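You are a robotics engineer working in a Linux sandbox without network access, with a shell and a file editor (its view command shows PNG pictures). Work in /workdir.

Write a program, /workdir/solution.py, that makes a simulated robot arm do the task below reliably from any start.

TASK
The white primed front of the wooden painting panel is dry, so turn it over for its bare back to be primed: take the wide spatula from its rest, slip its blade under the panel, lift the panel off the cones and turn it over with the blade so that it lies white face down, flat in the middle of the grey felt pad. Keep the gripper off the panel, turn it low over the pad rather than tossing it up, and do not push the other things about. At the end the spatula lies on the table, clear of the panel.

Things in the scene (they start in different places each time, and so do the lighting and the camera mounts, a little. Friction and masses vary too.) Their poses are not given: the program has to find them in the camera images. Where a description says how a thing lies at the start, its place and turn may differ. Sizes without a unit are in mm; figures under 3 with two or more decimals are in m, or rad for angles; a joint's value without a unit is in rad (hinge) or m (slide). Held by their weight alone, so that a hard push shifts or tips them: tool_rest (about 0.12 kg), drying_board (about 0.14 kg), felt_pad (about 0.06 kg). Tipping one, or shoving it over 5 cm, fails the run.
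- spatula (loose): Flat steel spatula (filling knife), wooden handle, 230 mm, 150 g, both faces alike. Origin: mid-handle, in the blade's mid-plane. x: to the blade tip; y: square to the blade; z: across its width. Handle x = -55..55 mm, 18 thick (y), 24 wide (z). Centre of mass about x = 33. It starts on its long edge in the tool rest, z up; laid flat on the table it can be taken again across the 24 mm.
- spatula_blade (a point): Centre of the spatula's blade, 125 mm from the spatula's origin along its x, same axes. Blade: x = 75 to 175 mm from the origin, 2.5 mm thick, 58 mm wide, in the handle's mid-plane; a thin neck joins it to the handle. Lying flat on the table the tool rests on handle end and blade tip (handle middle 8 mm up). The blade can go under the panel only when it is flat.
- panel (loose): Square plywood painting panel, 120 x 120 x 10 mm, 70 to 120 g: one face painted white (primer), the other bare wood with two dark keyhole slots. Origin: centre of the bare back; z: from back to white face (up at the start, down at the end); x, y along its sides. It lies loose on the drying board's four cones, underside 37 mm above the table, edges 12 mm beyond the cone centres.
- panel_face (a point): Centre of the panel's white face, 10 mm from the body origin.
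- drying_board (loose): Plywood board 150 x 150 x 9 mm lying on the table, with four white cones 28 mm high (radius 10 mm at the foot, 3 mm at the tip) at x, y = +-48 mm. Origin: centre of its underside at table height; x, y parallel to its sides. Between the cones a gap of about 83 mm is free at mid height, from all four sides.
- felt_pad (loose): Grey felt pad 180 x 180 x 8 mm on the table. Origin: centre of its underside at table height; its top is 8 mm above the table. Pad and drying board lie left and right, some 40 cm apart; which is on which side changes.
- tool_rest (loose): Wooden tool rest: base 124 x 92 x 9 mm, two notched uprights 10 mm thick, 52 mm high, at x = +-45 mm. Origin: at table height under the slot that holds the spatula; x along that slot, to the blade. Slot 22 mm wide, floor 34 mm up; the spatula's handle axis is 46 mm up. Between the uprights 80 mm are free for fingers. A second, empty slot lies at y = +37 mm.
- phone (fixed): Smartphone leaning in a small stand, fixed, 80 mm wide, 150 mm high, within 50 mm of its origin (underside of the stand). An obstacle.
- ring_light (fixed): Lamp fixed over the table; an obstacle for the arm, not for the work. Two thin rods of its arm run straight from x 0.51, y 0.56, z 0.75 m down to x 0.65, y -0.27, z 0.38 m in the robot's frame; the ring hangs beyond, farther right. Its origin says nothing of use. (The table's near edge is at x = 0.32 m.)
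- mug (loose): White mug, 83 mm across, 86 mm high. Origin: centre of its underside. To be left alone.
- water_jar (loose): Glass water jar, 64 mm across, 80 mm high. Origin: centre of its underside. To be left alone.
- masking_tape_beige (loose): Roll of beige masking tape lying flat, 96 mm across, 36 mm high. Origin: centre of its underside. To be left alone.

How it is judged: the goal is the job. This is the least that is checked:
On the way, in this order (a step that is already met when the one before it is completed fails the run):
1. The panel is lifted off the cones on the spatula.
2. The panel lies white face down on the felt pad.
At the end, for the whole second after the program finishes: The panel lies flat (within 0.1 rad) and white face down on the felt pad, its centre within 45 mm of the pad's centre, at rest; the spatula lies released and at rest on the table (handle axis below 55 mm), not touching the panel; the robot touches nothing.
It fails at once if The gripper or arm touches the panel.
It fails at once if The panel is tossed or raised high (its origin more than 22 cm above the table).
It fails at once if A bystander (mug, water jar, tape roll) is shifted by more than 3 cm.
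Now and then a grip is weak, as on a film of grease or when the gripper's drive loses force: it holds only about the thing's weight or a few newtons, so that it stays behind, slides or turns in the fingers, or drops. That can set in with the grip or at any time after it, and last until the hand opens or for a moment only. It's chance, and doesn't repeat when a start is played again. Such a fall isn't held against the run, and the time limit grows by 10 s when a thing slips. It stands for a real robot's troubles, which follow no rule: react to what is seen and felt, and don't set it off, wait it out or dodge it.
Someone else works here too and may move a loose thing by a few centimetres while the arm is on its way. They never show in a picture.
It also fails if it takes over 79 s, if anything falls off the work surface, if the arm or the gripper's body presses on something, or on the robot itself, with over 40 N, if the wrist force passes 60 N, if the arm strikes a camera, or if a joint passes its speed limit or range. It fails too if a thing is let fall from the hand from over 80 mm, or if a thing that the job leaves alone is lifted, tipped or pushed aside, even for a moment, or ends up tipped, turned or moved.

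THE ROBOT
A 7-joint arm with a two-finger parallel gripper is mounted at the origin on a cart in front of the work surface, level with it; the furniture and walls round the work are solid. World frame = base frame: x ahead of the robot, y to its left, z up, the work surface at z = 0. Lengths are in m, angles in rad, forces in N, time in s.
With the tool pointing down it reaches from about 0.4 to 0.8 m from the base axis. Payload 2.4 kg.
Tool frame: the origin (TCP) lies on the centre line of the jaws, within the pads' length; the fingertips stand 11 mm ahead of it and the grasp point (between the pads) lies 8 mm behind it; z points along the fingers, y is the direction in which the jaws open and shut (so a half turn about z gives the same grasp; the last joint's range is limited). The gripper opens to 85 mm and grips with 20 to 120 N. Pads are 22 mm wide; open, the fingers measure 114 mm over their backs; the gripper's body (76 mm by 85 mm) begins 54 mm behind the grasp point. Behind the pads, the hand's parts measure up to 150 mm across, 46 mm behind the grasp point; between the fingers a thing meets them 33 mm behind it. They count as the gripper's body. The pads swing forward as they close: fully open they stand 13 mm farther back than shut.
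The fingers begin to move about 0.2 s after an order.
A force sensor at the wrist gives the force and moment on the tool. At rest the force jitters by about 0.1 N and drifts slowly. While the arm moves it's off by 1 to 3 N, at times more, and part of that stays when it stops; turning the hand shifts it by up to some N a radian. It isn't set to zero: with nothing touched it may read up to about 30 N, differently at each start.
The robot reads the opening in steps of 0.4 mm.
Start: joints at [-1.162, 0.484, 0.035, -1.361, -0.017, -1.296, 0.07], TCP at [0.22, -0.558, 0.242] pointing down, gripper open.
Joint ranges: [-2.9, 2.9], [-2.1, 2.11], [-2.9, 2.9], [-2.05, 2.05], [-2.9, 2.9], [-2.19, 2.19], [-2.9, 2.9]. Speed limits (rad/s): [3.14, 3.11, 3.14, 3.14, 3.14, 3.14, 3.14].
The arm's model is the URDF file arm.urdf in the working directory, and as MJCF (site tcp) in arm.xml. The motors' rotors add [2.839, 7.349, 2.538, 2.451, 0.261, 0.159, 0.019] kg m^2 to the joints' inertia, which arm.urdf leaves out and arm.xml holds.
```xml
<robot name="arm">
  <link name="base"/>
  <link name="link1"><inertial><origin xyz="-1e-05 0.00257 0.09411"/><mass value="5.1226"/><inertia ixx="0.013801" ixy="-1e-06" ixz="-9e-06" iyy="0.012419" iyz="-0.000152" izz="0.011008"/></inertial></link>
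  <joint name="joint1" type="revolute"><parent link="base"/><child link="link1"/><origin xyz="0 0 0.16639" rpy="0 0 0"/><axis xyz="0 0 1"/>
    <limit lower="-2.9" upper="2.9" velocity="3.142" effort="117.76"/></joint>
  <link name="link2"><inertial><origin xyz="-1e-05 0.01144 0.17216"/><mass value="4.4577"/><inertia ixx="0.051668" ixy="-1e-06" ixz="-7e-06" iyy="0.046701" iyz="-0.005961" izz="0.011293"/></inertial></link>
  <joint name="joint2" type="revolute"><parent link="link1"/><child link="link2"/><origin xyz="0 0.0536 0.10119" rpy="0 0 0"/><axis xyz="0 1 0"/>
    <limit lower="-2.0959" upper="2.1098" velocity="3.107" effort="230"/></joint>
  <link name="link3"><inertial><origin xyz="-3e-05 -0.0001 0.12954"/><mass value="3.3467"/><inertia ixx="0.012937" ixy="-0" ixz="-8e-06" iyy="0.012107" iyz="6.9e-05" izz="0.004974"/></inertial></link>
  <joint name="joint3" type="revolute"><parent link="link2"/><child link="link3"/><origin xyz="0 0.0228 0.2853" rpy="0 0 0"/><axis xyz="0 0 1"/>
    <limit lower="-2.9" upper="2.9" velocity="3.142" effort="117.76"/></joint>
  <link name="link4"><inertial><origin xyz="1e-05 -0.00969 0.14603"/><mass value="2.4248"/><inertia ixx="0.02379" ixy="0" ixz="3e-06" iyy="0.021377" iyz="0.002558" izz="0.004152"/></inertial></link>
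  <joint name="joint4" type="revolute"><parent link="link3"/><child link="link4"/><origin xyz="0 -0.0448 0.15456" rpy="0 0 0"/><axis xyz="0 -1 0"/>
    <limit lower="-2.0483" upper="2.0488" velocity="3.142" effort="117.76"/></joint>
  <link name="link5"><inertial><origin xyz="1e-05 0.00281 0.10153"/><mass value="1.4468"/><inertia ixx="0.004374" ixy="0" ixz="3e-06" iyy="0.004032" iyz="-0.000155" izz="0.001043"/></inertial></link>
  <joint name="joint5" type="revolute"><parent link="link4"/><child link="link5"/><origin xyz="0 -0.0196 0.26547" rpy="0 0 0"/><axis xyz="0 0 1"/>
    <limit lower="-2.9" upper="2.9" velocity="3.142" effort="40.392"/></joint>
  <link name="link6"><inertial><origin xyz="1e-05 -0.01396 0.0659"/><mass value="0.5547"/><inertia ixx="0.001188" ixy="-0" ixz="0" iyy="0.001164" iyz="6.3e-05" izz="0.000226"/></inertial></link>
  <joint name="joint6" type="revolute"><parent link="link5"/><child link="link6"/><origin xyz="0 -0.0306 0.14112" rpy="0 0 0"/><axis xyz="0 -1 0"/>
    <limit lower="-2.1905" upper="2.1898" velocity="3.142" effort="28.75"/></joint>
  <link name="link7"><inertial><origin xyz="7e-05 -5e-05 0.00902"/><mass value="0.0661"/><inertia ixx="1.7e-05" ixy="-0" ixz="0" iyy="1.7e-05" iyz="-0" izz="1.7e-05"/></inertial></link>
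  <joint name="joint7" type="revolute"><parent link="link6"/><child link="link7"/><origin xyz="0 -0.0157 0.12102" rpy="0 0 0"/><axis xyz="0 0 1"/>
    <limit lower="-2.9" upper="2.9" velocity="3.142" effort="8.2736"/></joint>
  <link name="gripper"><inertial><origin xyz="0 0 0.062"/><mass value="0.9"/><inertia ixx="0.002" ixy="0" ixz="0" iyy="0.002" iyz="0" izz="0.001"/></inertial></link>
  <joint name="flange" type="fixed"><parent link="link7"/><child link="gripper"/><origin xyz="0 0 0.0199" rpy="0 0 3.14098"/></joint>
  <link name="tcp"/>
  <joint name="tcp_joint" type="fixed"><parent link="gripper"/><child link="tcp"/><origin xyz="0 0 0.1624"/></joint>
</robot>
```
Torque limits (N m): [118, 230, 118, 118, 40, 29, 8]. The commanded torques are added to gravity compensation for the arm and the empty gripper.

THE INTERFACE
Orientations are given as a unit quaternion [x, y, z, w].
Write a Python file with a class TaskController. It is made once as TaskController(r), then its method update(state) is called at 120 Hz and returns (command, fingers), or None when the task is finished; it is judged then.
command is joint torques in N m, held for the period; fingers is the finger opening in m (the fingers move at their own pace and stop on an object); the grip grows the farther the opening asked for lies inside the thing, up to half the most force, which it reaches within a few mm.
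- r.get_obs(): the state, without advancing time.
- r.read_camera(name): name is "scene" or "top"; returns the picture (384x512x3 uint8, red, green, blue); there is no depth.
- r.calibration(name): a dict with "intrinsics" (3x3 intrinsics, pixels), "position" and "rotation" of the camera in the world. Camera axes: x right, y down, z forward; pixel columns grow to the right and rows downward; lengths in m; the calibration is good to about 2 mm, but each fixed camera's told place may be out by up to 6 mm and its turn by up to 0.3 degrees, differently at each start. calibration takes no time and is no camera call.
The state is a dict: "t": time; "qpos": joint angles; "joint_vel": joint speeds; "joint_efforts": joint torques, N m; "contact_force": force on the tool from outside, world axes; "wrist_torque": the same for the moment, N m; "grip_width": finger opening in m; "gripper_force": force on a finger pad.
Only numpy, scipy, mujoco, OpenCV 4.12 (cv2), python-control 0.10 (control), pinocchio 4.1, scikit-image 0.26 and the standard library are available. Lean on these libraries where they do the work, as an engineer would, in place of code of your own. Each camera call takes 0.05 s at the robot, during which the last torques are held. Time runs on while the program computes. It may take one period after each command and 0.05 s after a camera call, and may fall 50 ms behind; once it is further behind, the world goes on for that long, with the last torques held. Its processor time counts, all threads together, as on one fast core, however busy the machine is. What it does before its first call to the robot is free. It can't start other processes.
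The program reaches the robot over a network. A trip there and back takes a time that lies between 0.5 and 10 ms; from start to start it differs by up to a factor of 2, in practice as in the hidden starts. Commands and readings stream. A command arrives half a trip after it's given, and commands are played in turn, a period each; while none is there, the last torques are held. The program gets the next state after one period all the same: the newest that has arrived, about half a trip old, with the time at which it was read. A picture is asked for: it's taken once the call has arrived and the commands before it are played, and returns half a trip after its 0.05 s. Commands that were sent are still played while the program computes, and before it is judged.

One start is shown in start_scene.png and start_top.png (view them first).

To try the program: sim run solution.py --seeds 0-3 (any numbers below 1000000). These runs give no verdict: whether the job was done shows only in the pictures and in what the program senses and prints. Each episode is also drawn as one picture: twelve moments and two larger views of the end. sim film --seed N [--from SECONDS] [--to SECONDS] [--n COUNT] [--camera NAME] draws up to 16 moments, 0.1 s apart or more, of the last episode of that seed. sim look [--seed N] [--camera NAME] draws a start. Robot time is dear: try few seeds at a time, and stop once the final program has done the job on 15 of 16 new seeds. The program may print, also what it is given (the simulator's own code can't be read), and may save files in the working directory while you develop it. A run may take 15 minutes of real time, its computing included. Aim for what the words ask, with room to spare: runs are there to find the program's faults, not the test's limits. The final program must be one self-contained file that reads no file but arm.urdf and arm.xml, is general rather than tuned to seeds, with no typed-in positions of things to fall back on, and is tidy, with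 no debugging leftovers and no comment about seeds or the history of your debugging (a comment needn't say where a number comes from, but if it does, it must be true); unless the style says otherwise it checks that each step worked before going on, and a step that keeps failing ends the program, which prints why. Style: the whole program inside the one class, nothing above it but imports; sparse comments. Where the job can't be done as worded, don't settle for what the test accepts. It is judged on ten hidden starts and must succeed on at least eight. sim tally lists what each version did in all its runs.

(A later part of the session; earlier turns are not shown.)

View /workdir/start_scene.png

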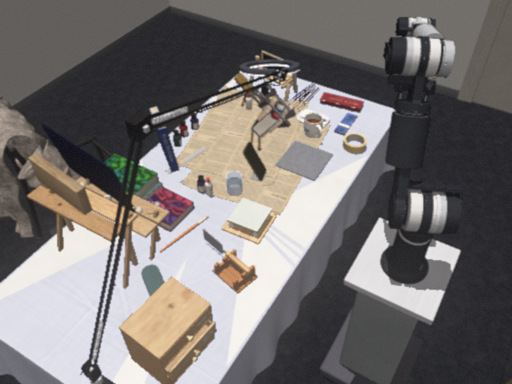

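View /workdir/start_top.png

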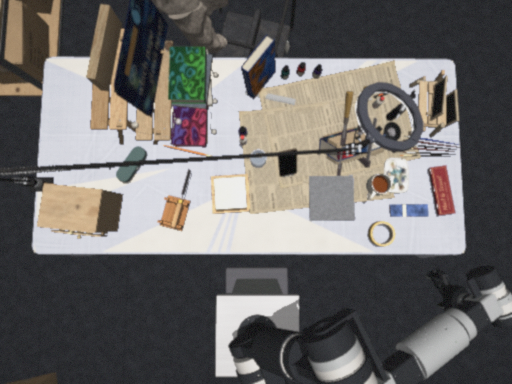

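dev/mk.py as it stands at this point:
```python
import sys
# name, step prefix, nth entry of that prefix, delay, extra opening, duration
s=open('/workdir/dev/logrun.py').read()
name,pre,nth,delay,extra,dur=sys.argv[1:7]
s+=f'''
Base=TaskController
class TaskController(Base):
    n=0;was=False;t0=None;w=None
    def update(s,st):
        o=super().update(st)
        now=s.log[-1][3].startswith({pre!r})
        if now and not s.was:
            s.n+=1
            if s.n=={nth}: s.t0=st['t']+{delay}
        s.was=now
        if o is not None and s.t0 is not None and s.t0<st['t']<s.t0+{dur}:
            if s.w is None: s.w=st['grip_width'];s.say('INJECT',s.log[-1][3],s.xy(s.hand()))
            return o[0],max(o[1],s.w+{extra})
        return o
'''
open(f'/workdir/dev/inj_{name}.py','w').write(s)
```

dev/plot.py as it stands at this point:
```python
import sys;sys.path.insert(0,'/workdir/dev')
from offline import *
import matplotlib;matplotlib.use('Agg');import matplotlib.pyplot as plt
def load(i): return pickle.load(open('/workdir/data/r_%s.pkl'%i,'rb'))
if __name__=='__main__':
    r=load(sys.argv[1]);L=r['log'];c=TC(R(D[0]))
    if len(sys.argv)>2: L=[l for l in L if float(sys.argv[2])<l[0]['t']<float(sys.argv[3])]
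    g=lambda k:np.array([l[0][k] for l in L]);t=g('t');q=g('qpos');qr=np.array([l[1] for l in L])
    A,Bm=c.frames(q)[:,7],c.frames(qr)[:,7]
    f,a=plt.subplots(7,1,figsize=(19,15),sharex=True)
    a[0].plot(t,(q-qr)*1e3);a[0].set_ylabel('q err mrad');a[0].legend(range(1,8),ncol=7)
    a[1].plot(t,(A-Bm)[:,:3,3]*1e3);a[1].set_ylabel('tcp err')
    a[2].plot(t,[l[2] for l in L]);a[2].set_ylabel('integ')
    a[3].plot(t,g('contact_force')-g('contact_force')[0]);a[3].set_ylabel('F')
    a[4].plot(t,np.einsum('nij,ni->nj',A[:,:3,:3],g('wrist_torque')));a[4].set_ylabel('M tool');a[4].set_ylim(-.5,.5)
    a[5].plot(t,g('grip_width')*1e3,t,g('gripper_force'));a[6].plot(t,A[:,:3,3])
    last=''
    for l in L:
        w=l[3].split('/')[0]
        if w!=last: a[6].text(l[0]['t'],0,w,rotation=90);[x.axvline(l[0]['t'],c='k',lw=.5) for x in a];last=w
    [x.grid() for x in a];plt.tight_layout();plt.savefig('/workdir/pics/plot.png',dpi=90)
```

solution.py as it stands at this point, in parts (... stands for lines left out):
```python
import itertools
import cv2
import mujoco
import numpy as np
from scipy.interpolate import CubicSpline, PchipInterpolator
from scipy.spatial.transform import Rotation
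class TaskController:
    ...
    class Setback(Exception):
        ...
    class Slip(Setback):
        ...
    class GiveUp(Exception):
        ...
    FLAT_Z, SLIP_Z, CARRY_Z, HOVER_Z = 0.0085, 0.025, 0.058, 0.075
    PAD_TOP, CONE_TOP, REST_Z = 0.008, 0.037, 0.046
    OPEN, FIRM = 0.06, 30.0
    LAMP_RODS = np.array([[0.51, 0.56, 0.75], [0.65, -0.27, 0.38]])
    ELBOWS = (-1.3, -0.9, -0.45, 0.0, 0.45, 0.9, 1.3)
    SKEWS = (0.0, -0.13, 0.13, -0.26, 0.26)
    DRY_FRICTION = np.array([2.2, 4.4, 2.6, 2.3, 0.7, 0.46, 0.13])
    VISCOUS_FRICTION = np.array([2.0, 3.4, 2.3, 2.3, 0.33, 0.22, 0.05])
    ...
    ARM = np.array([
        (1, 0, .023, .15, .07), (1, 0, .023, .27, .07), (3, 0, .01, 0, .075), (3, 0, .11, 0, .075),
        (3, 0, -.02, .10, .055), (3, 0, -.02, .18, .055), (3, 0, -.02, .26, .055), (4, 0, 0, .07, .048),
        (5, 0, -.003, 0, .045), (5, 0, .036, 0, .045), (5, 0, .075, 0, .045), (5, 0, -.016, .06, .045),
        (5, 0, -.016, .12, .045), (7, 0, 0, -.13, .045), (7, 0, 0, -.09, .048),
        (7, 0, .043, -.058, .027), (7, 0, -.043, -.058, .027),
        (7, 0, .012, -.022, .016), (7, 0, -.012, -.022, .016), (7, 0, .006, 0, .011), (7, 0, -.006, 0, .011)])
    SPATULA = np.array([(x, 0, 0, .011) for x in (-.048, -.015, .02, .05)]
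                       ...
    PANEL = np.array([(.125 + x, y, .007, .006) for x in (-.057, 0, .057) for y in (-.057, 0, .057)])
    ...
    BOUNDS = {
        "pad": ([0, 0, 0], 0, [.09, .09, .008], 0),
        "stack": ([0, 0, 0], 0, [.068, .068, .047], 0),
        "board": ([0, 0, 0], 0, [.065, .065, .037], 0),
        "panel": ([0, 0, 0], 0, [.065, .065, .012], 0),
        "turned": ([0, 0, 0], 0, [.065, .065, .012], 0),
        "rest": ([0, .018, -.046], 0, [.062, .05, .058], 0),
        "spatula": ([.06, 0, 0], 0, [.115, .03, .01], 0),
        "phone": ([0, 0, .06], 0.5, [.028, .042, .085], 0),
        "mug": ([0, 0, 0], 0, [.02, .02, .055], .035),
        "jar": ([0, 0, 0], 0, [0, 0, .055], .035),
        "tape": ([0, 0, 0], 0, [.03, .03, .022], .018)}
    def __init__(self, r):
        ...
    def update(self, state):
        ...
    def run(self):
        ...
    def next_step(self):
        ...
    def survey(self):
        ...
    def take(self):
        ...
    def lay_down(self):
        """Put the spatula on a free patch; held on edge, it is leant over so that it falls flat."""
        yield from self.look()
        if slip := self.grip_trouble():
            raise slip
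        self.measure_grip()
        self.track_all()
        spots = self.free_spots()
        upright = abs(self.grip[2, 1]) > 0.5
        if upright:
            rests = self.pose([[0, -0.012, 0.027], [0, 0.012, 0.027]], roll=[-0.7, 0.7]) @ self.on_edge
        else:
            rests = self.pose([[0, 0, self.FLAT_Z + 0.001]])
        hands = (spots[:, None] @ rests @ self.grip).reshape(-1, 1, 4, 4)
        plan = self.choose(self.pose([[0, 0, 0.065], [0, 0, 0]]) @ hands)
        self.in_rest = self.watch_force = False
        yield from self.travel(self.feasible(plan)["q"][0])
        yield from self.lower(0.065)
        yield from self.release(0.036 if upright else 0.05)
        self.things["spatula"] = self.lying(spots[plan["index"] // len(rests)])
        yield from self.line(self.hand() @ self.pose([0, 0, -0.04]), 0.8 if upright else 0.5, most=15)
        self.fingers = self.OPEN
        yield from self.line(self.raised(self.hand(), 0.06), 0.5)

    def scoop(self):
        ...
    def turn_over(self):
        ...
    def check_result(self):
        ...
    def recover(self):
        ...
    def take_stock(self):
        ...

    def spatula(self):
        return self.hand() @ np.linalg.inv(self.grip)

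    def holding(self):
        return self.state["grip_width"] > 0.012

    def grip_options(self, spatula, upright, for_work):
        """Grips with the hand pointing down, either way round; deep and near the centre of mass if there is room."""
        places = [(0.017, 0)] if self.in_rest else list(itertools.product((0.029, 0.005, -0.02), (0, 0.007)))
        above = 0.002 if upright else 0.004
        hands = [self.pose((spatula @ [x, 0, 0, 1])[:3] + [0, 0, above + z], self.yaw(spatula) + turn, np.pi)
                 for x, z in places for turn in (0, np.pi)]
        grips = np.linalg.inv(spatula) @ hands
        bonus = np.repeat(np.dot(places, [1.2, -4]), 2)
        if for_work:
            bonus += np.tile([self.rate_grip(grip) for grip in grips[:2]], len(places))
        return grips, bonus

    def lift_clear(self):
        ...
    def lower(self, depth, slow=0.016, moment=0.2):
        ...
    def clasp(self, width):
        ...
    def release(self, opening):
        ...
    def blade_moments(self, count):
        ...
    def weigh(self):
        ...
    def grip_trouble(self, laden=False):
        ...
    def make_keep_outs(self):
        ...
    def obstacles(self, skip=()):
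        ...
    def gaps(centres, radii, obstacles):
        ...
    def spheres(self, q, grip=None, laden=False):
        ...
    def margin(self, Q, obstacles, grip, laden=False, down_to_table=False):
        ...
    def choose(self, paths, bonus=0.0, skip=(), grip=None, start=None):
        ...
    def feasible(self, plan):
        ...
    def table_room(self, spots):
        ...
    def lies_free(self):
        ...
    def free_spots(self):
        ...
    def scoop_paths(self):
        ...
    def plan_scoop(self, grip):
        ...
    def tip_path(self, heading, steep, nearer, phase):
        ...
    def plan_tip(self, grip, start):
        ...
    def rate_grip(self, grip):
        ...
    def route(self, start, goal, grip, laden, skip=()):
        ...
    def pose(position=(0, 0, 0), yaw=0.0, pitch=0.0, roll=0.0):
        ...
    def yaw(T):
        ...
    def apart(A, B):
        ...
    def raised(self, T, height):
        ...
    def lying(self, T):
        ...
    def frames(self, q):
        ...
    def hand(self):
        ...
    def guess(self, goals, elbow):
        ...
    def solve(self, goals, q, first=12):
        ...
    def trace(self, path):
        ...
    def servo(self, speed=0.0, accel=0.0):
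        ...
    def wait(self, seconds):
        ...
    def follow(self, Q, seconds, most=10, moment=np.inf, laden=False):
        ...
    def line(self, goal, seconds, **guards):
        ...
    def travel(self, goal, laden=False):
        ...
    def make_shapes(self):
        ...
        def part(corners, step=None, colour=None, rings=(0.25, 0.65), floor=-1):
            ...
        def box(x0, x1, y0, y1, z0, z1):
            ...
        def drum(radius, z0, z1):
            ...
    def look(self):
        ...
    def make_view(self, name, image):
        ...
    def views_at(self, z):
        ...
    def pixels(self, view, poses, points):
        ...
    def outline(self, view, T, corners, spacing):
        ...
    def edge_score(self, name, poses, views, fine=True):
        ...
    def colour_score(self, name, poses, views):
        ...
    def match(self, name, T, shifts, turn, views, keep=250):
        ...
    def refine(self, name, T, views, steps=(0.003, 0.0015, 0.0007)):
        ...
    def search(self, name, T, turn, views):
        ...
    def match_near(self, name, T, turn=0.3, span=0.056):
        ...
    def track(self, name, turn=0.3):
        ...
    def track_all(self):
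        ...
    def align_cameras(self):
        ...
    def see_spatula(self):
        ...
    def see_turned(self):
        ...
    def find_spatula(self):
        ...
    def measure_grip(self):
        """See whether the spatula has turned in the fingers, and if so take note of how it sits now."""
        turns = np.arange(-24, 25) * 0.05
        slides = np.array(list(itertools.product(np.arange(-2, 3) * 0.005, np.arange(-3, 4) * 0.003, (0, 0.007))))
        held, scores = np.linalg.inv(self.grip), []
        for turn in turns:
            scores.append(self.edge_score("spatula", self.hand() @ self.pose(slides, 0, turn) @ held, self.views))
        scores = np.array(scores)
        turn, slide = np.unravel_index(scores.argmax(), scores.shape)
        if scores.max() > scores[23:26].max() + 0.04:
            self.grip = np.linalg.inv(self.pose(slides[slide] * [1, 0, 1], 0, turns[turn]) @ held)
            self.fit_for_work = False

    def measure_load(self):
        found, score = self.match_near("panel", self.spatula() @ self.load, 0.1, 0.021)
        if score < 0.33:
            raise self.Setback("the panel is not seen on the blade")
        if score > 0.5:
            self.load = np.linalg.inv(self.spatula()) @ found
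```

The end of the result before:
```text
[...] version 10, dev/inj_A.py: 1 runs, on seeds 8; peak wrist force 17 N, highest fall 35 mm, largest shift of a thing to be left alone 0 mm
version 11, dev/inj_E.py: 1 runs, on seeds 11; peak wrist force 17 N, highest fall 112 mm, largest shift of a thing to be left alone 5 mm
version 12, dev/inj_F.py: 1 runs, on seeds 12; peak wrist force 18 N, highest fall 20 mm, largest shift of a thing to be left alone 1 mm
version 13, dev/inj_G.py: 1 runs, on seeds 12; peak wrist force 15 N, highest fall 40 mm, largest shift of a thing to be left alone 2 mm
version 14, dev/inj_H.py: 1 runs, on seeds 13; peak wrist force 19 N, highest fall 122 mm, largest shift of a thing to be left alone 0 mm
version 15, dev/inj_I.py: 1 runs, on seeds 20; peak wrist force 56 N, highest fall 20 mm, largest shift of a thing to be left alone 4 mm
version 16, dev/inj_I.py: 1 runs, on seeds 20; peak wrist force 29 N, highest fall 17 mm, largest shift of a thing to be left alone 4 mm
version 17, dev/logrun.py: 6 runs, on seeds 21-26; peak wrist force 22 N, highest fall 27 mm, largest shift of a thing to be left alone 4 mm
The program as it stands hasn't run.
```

```bash
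cd /workdir && python - <<'E'
s=open('solution.py').read()
old=s[s.index('        held, scores = np.linalg.inv(self.grip), []'):s.index('    def measure_load')]
new='''        held, shape = np.linalg.inv(self.grip), "racked" if self.held_on_edge() else "spatula"
        scores = np.array([self.edge_score(shape, self.hand() @ self.pose(slides, 0, turn) @ held, self.views)
                           for turn in turns])
        turn, slide = np.unravel_index(scores.argmax(), scores.shape)
        if scores.max() > max(scores[23:26].max() + 0.06, 0.46):
            self.grip = np.linalg.inv(self.pose(slides[slide] * [1, 0, 1], 0, turns[turn]) @ held)
            self.fit_for_work = False

'''
s=s.replace(old,new)
s=s.replace('''        upright = abs(self.grip[2, 1]) > 0.5
        if upright:
            rests''','''        upright = self.held_on_edge()
        if upright:
            rests''')
s=s.replace('''    def grip_options(self''','''    def held_on_edge(self):
        return abs(self.grip[2, 1]) > 0.5

    def grip_options(self''')
open('solution.py','w').write(s)
E
sed -n 722,738p solution.py
cd dev; python mk.py I scoop/weigh 2 0.15 0.004 0.6; cd ..
(sim run dev/logrun.py --seeds 24,27,28 > /tmp/a.txt 2>&1 &  sim run dev/inj_I.py --seeds 20 > /tmp/b.txt 2>&1; wait); cat /tmp/a.txt /tmp/b.txt
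```

```text

    def make_shapes(self):
        """Each thing as convex parts: corners, the log colour step into the part at its outline, and its colour.

        A colour is the mean and spread of log red/green, log green/blue and log brightness.
        The blade's edges have a floor under their score, as bright steel can vanish against the cloth.
        """
        white, grey = ((0, 0, 0), (.12, .14, .45)), ((0, 0, -.55), (.1, .13, .5))
        wood, orange = ((.15, .4, -.2), (.16, .17, .9)), ((.46, .5, -.6), (.16, .25, .9))

        def part(corners, step=None, colour=None, rings=(0.25, 0.65), floor=-1):
            corners = np.array(corners) / 1000
            top = corners[corners[:, 2] == corners[:, 2].max()] if len(corners) > 4 else corners
            middle = top.mean(0)
            probes = np.vstack([middle + k * (p - middle) for k in rings for p in (top, (top + np.roll(top, 1, 0)) / 2)])
            return {"corners": corners, "step": step, "colour": colour, "probes": probes, "floor": floor}

seed 24: ran (47.83 s, 2.27 s of it while the program computed)
  peaks (forces smoothed over 0.04 s; joint_speed as a share of its limit): {'wrist_N': 22.24, 'joint_speed': 0.62}; upsets: ['felt_pad was moved 35 mm at 3.2 s']
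  printed:
    log 228223269
    9.4 MOVED pad [464.6 164.6   0.   -0.3  -0. ] [432.6 150.6   0.   -0.6  -0. ]
    23.0 track stack [ 407.9 -288.7    0.    -4.6   -0. ] moved 0.0 0.44
    24.0 track stack [ 407.9 -288.7    0.    -4.6   -0. ] moved 0.0 0.44
    27.5 weight 0.079
    32.4 load [136.5   2.4   1.2  91.4   0. ] 0.58
    Done: the panel lies bare side up, 6 mm from the pad's centre.
    46.1 landed ahead 6 aside 2 head 89 steep 1.150 mingrip 59
seed 27: ran (69.64 s, 3.91 s of it while the program computed)
  peaks (forces smoothed over 0.04 s; joint_speed as a share of its limit): {'wrist_N': 20.09, 'joint_speed': 0.63}; upsets: ['felt_pad was moved 32 mm at 2.4 s']
  printed:
    log 228223235
    9.5 MOVED pad [ 507.5 -202.8    0.     1.4   -0. ] [ 478.8 -184.8    0.     0.    -0. ]
    28.5 weight -0.012
    scoop: the blade does not bear the panel
    28.5 RECOVER
    32.7 recovered {'stack': array([493.1, 219.5,   0. ,  -2.9,  -0. ])} False
    49.5 weight 0.107
    54.4 load [119.    4.    1.3 -89.1   0. ] 0.60
    Done: the panel lies bare side up, 3 mm from the pad's centre.
    67.7 landed ahead 3 aside 1 head 270 steep 1.150 mingrip 37
seed 28: ran (48.78 s, 2.53 s of it while the program computed)
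  peaks (forces smoothed over 0.04 s; joint_speed as a share of its limit): {'wrist_N': 19.29, 'joint_speed': 0.63}
  printed:
    log 228225068
    1.0 tight take 1 room 0.009 [ 0.88  0.64  0.   -1.45 -0.   -1.06  0.89]
    1.0 tight travel None room 0.009 [-1.16  0.49  0.04 -1.36 -0.02 -1.3   0.07]
    9.7 tight travel None room 0.012 [ 0.88  0.63 -0.   -1.46  0.   -1.05  0.87]
    28.6 weight 0.076
    29.4 tight travel None room 0.002 [ 0.39  0.58  0.   -1.72 -0.   -0.84 -1.33]
    33.6 load [109.3  -8.7   1.2 -91.4   0. ] 0.61
    42.0 tight travel None room 0.009 [ 0.18  0.49  0.   -1.87 -0.   -0.78  1.76]
    46.9 track spatula [ 518.3  106.5    8.5 -137.    -0. ] moved 14.0 0.52
    Done: the panel lies bare side up, 13 mm from the pad's centre.
    46.9 landed ahead -6 aside -12 head 269 steep 1.162 mingrip 58
seed 24 drawn, picture: /workdir/pics/film_59_24.png
seed 27 drawn, picture: /workdir/pics/film_59_27.png
seed 28 drawn, picture: /workdir/pics/film_59_28.png
3 run
seed 20: ran (77.45 s, 4.3 s of it while the program computed)
  peaks (forces smoothed over 0.04 s; joint_speed as a share of its limit): {'wrist_N': 30.0, 'joint_speed': 0.62}; upsets: ['felt_pad was moved 26 mm at 2.9 s']
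  printed:
    log 228223358
    9.3 MOVED pad [491.  244.1   0.   11.6  -0. ] [470.7 261.3   0.   11.   -0. ]
    26.9 INJECT scoop/weigh/weigh/wait [ 459.4 -100.9   46.   -91.    -0. ]
    26.9 weight 0.085
    scoop: the grip has gone weak
    27.3 RECOVER
    32.4 recovered {'spatula': array([458.4, -76.9,   8.5, -90.6,  -0. ]), 'stack': array([ 457.7, -195.9,    0. ,   -1. ,   -0. ])} False
    35.1 track spatula [460.4 -77.9   8.5 -87.8  -0. ] moved 4.6 0.44
    57.4 weight 0.080
    62.5 load [124.    0.    1.2  90.    0. ] 0.45
    75.4 track spatula [495.2 -40.9   8.5  59.6  -0. ] moved 15.1 0.56
    Done: the panel lies bare side up, 2 mm from the pad's centre.
    75.4 landed ahead -2 aside 1 head 101 steep 1.150 mingrip 0
seed 20 drawn, picture: /workdir/pics/film_56_20.png
1 run
```

```bash
cd /workdir/dev && export OMP_NUM_THREADS=1; python plot.py 228223235 22 34; cd ..; sim film --seed 27 --from 25 --to 34 --n 12 --camera scene
```

View /workdir/pics/plot.png

```text
picture: /workdir/pics/part_7_27.png
```

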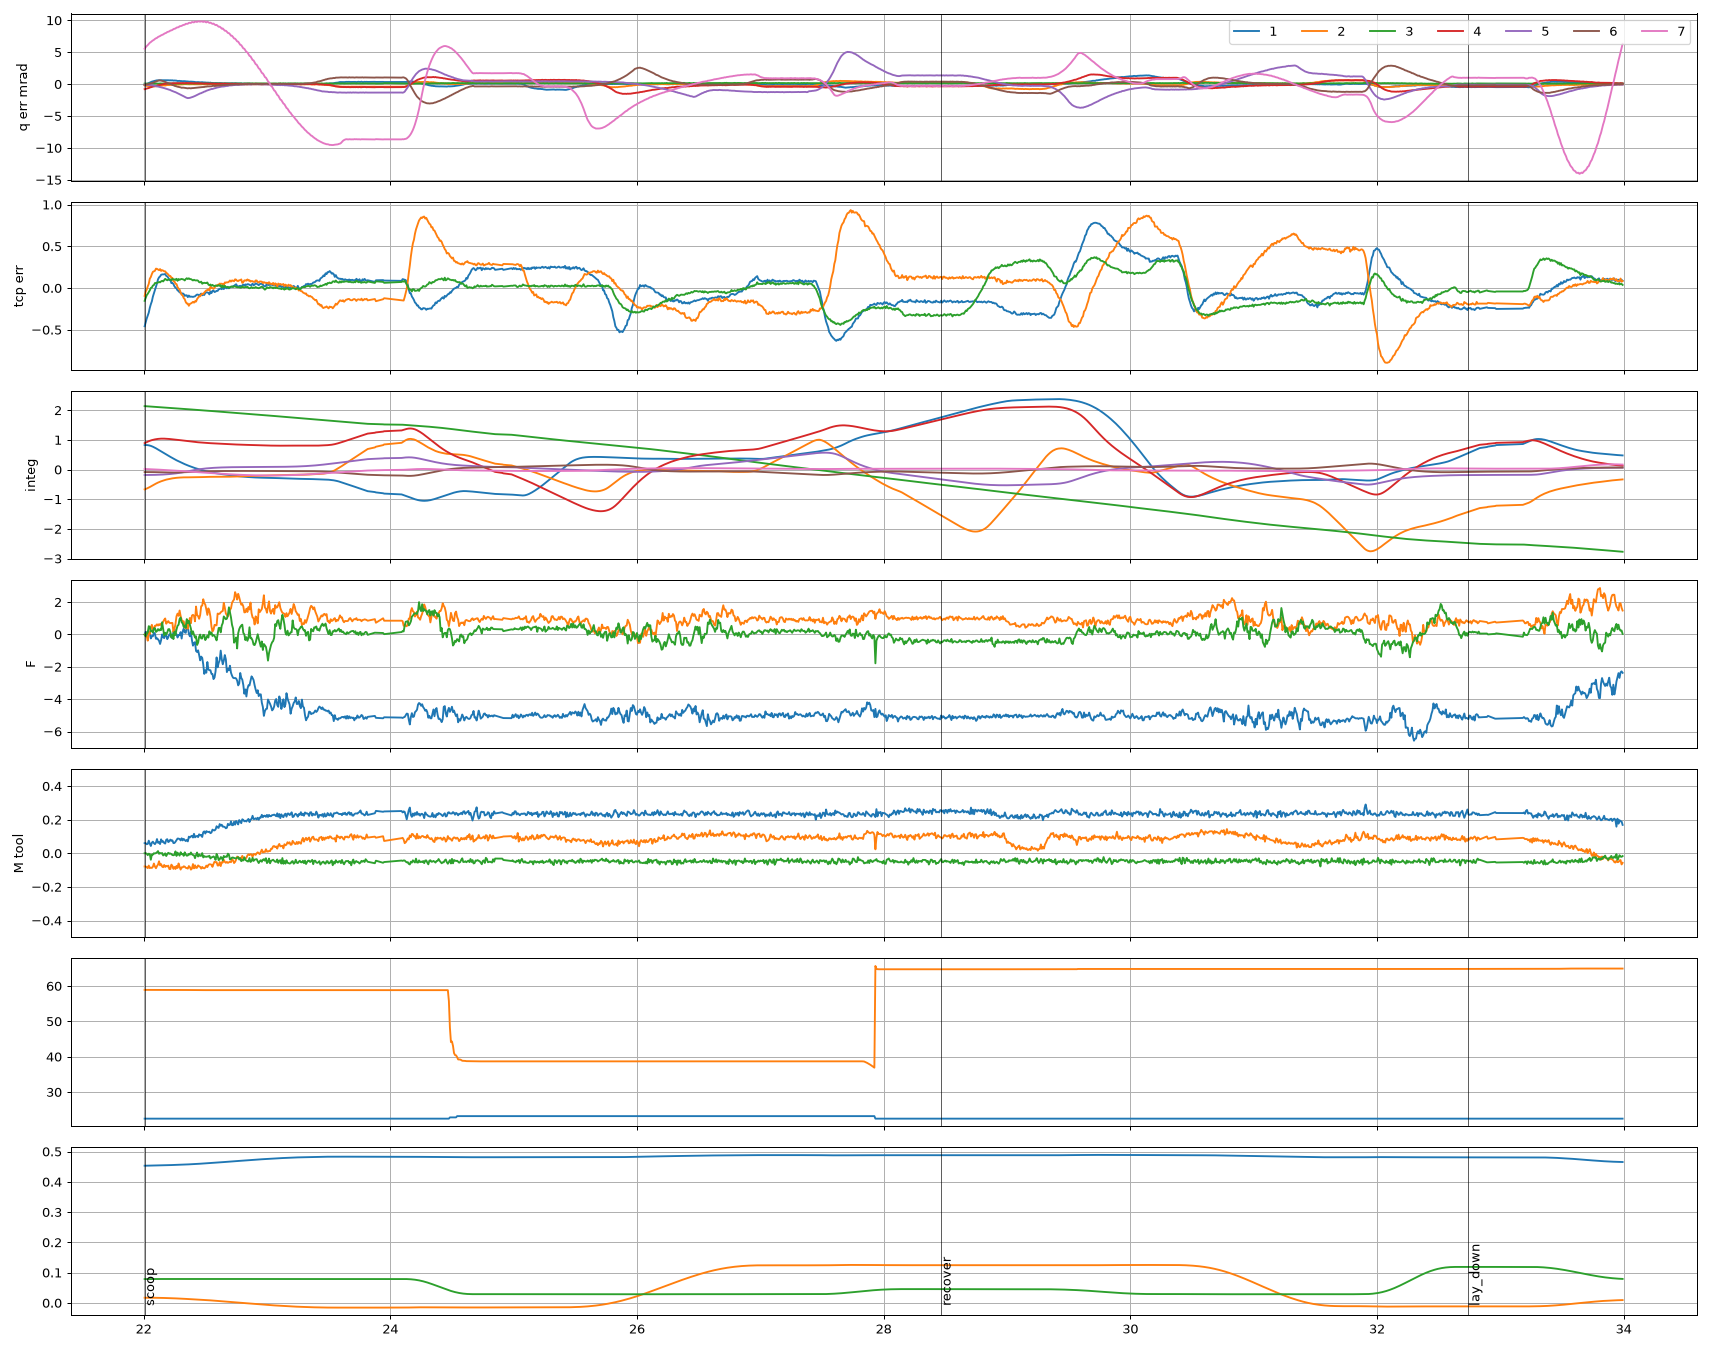

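View /workdir/pics/part_7_27.png

```bash
cd /workdir/dev && cat > ana4.py <<'E'
import glob,os,pickle,numpy as np,itertools
for f in sorted(glob.glob('/workdir/data/r_*.pkl'),key=os.path.getmtime):
    L=pickle.load(open(f,'rb'))['log']
    t=np.array([l[0]['t'] for l in L]);F=np.array([l[0]['gripper_force'] for l in L]);W=np.array([l[0]['grip_width'] for l in L]);c=np.array([l[4]==0 for l in L])
    out=[]
    for k,g in itertools.groupby(range(len(L)),key=lambda i:c[i]):
        g=list(g)
        if not k: continue
        g=[i for i in g if t[i]>t[g[0]]+.85]
        if not g: continue
        lv=[];
        for kk,gg in itertools.groupby(g,key=lambda i:0 if F[i]<30 else 1 if F[i]<50 else 2):
            gg=list(gg);lv.append('%.1f:%.0f-%.0f(w%.1f)'%(t[gg[0]],F[gg].min(),F[gg].max(),1e3*np.median(W[gg])))
        out.append(' '.join(lv[:7]))
    print(f[-13:-4],' | '.join(out))
E
OMP_NUM_THREADS=1 python ana4.py
```

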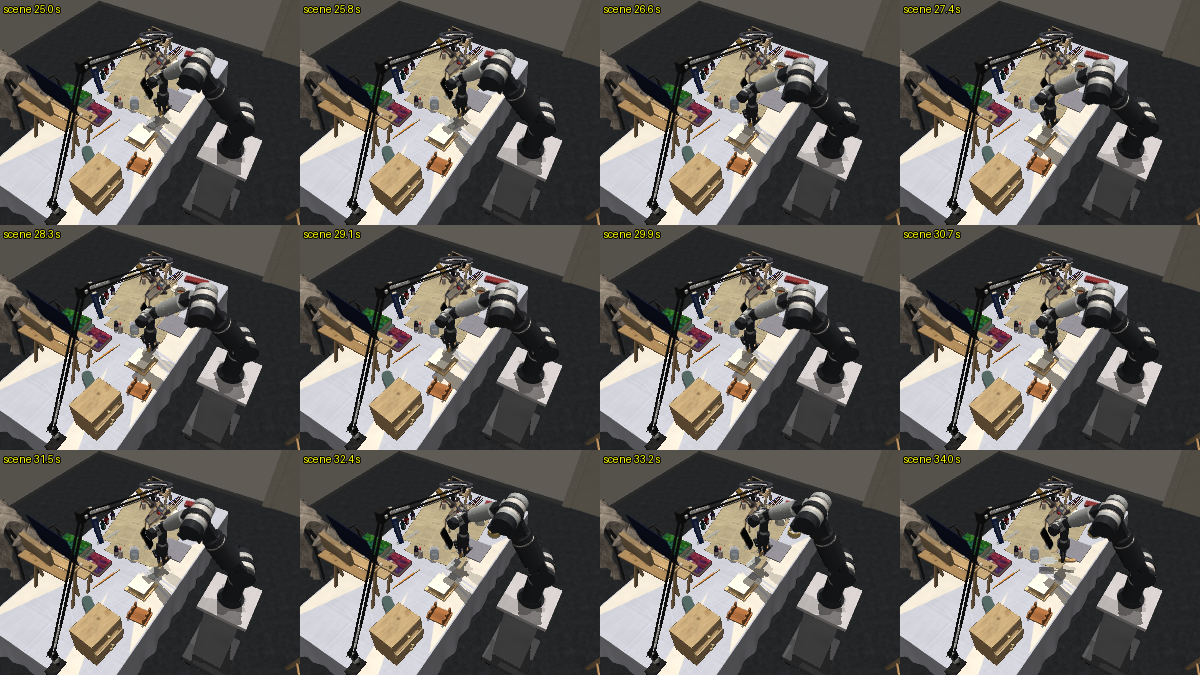

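```text
743501726 6.3:59-61(w16.8) | 16.5:59-61(w22.5) 18.2:48-48(w22.8) 18.2:12-29(w23.6) 18.3:47-47(w22.5) 18.3:64-69(w22.1)
743544718 6.5:59-61(w16.8) | 17.7:59-61(w22.5)
376945570 7.7:59-61(w16.8) | 19.8:59-61(w22.5)
376842964 6.5:59-61(w16.8) | 18.2:59-61(w22.5)
376971601 7.7:60-61(w16.8) | 20.5:57-60(w22.8)
376844618 7.9:60-61(w16.8) | 19.5:59-61(w22.5) 19.7:48-48(w22.8) 19.7:11-29(w23.6) 20.2:52-63(w22.5) | 29.1:59-61(w22.5)
494284610 7.8:60-61(w16.8) | 19.2:59-61(w22.5)
496705302 7.8:60-61(w16.8) | 20.3:59-61(w22.5) | 44.4:59-61(w22.5)
833929411 7.9:61-62(w16.8) 10.4:37-37(w17.1) 10.4:0-5(w21.1)
954787437 7.8:61-62(w16.8) | 22.1:59-60(w22.5) 27.6:38-38(w23.2) 27.6:0-8(w25.7) | 40.5:58-59(w22.5) | 52.9:59-61(w22.5)
254239618 7.9:58-70(w16.8) | 24.9:60-62(w22.5) 35.3:39-39(w23.2) 35.4:0-10(w17.7) | 45.6:60-61(w22.5)
477292944 7.9:58-60(w16.8) 8.5:36-36(w17.1) 8.5:0-7(w19.3) | 21.8:58-59(w16.8) | 35.2:58-59(w22.5)
448152375 7.9:60-61(w16.8) | 19.8:59-62(w22.5)
448152362 8.1:60-61(w16.8) | 21.8:59-61(w22.5)
448152336 8.2:61-62(w16.8) | 21.8:58-61(w22.5)
448152595 7.9:61-62(w16.8) | 21.5:58-59(w22.5)
597962864 8.0:60-61(w16.8) | 22.3:59-61(w22.5)
587697661 7.7:5-5(w17.9) | 14.8:3-4(w17.9) | 21.9:10-10(w17.9) | 28.9:60-61(w16.8) | 41.9:58-61(w22.5)
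826736111 7.8:61-62(w16.8) 10.4:37-37(w17.1) 10.4:0-3(w24.6) | 22.2:58-59(w22.1) | 32.6:59-61(w22.5)
/r_835716 8.0:11-11(w17.9) | 14.1:59-61(w16.8) 16.9:37-37(w17.1) 16.9:0-6(w24.6) | 30.3:60-61(w22.5) | 41.9:58-60(w22.5)
234807866 7.9:59-61(w16.8) | 20.0:59-61(w22.5) 20.9:30-45(w23.2) 20.9:25-28(w23.6) 21.4:35-35(w23.2) 21.4:55-60(w22.5) | 28.6:59-61(w22.5)
705695797 7.9:59-61(w16.8) 10.6:36-36(w17.1) 10.6:0-5(w24.6) | 22.4:59-61(w22.5)
835734258 8.0:60-61(w16.8) | 20.5:59-61(w22.5) 41.3:39-39(w23.2) 41.3:0-8(w30.3)
417999824 7.7:60-61(w16.8) | 20.4:59-61(w22.5) 27.7:37-37(w23.2) 27.7:0-15(w26.4) | 42.0:57-60(w22.8) | 54.8:58-59(w22.5)
629854081 8.0:60-61(w16.8) | 20.5:59-61(w22.5)
629854214 7.9:60-61(w16.8) | 20.8:58-59(w22.5)
629853694 9.4:3-3(w17.9) | 10.9:61-62(w16.8) | 26.5:58-61(w22.5) 28.1:48-48(w22.8) 28.1:13-28(w23.6) 28.3:51-66(w22.1) | 35.7:59-60(w22.5)
777959324 8.0:59-61(w16.8) | 20.6:59-61(w22.5)
793622717 7.8:59-61(w16.8) | 21.0:59-61(w22.5)
629854272 8.0:59-61(w16.8) | 20.6:59-61(w22.5) | 33.4:60-62(w22.5) | 46.7:59-61(w22.5) | 59.3:59-61(w22.5) 59.6:48-48(w22.8) 59.6:0-29(w23.6) | 70.7:59-61(w22.5) | 83.5:59-61(w22.5)
228225068 8.3:60-61(w16.8) | 20.7:58-61(w22.5)
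228223269 8.0:59-61(w16.8) | 20.5:59-61(w22.5)
228223235 8.0:61-62(w16.8) | 20.5:56-61(w22.5) 24.5:37-48(w23.2) 27.9:65-66(w22.5) | 42.3:59-61(w22.5)
228223358 7.8:60-61(w16.8) | 19.8:59-61(w22.5) 27.1:38-38(w23.2) 27.1:0-19(w26.4) | 38.1:57-57(w22.8) | 50.7:59-60(w22.5)
```

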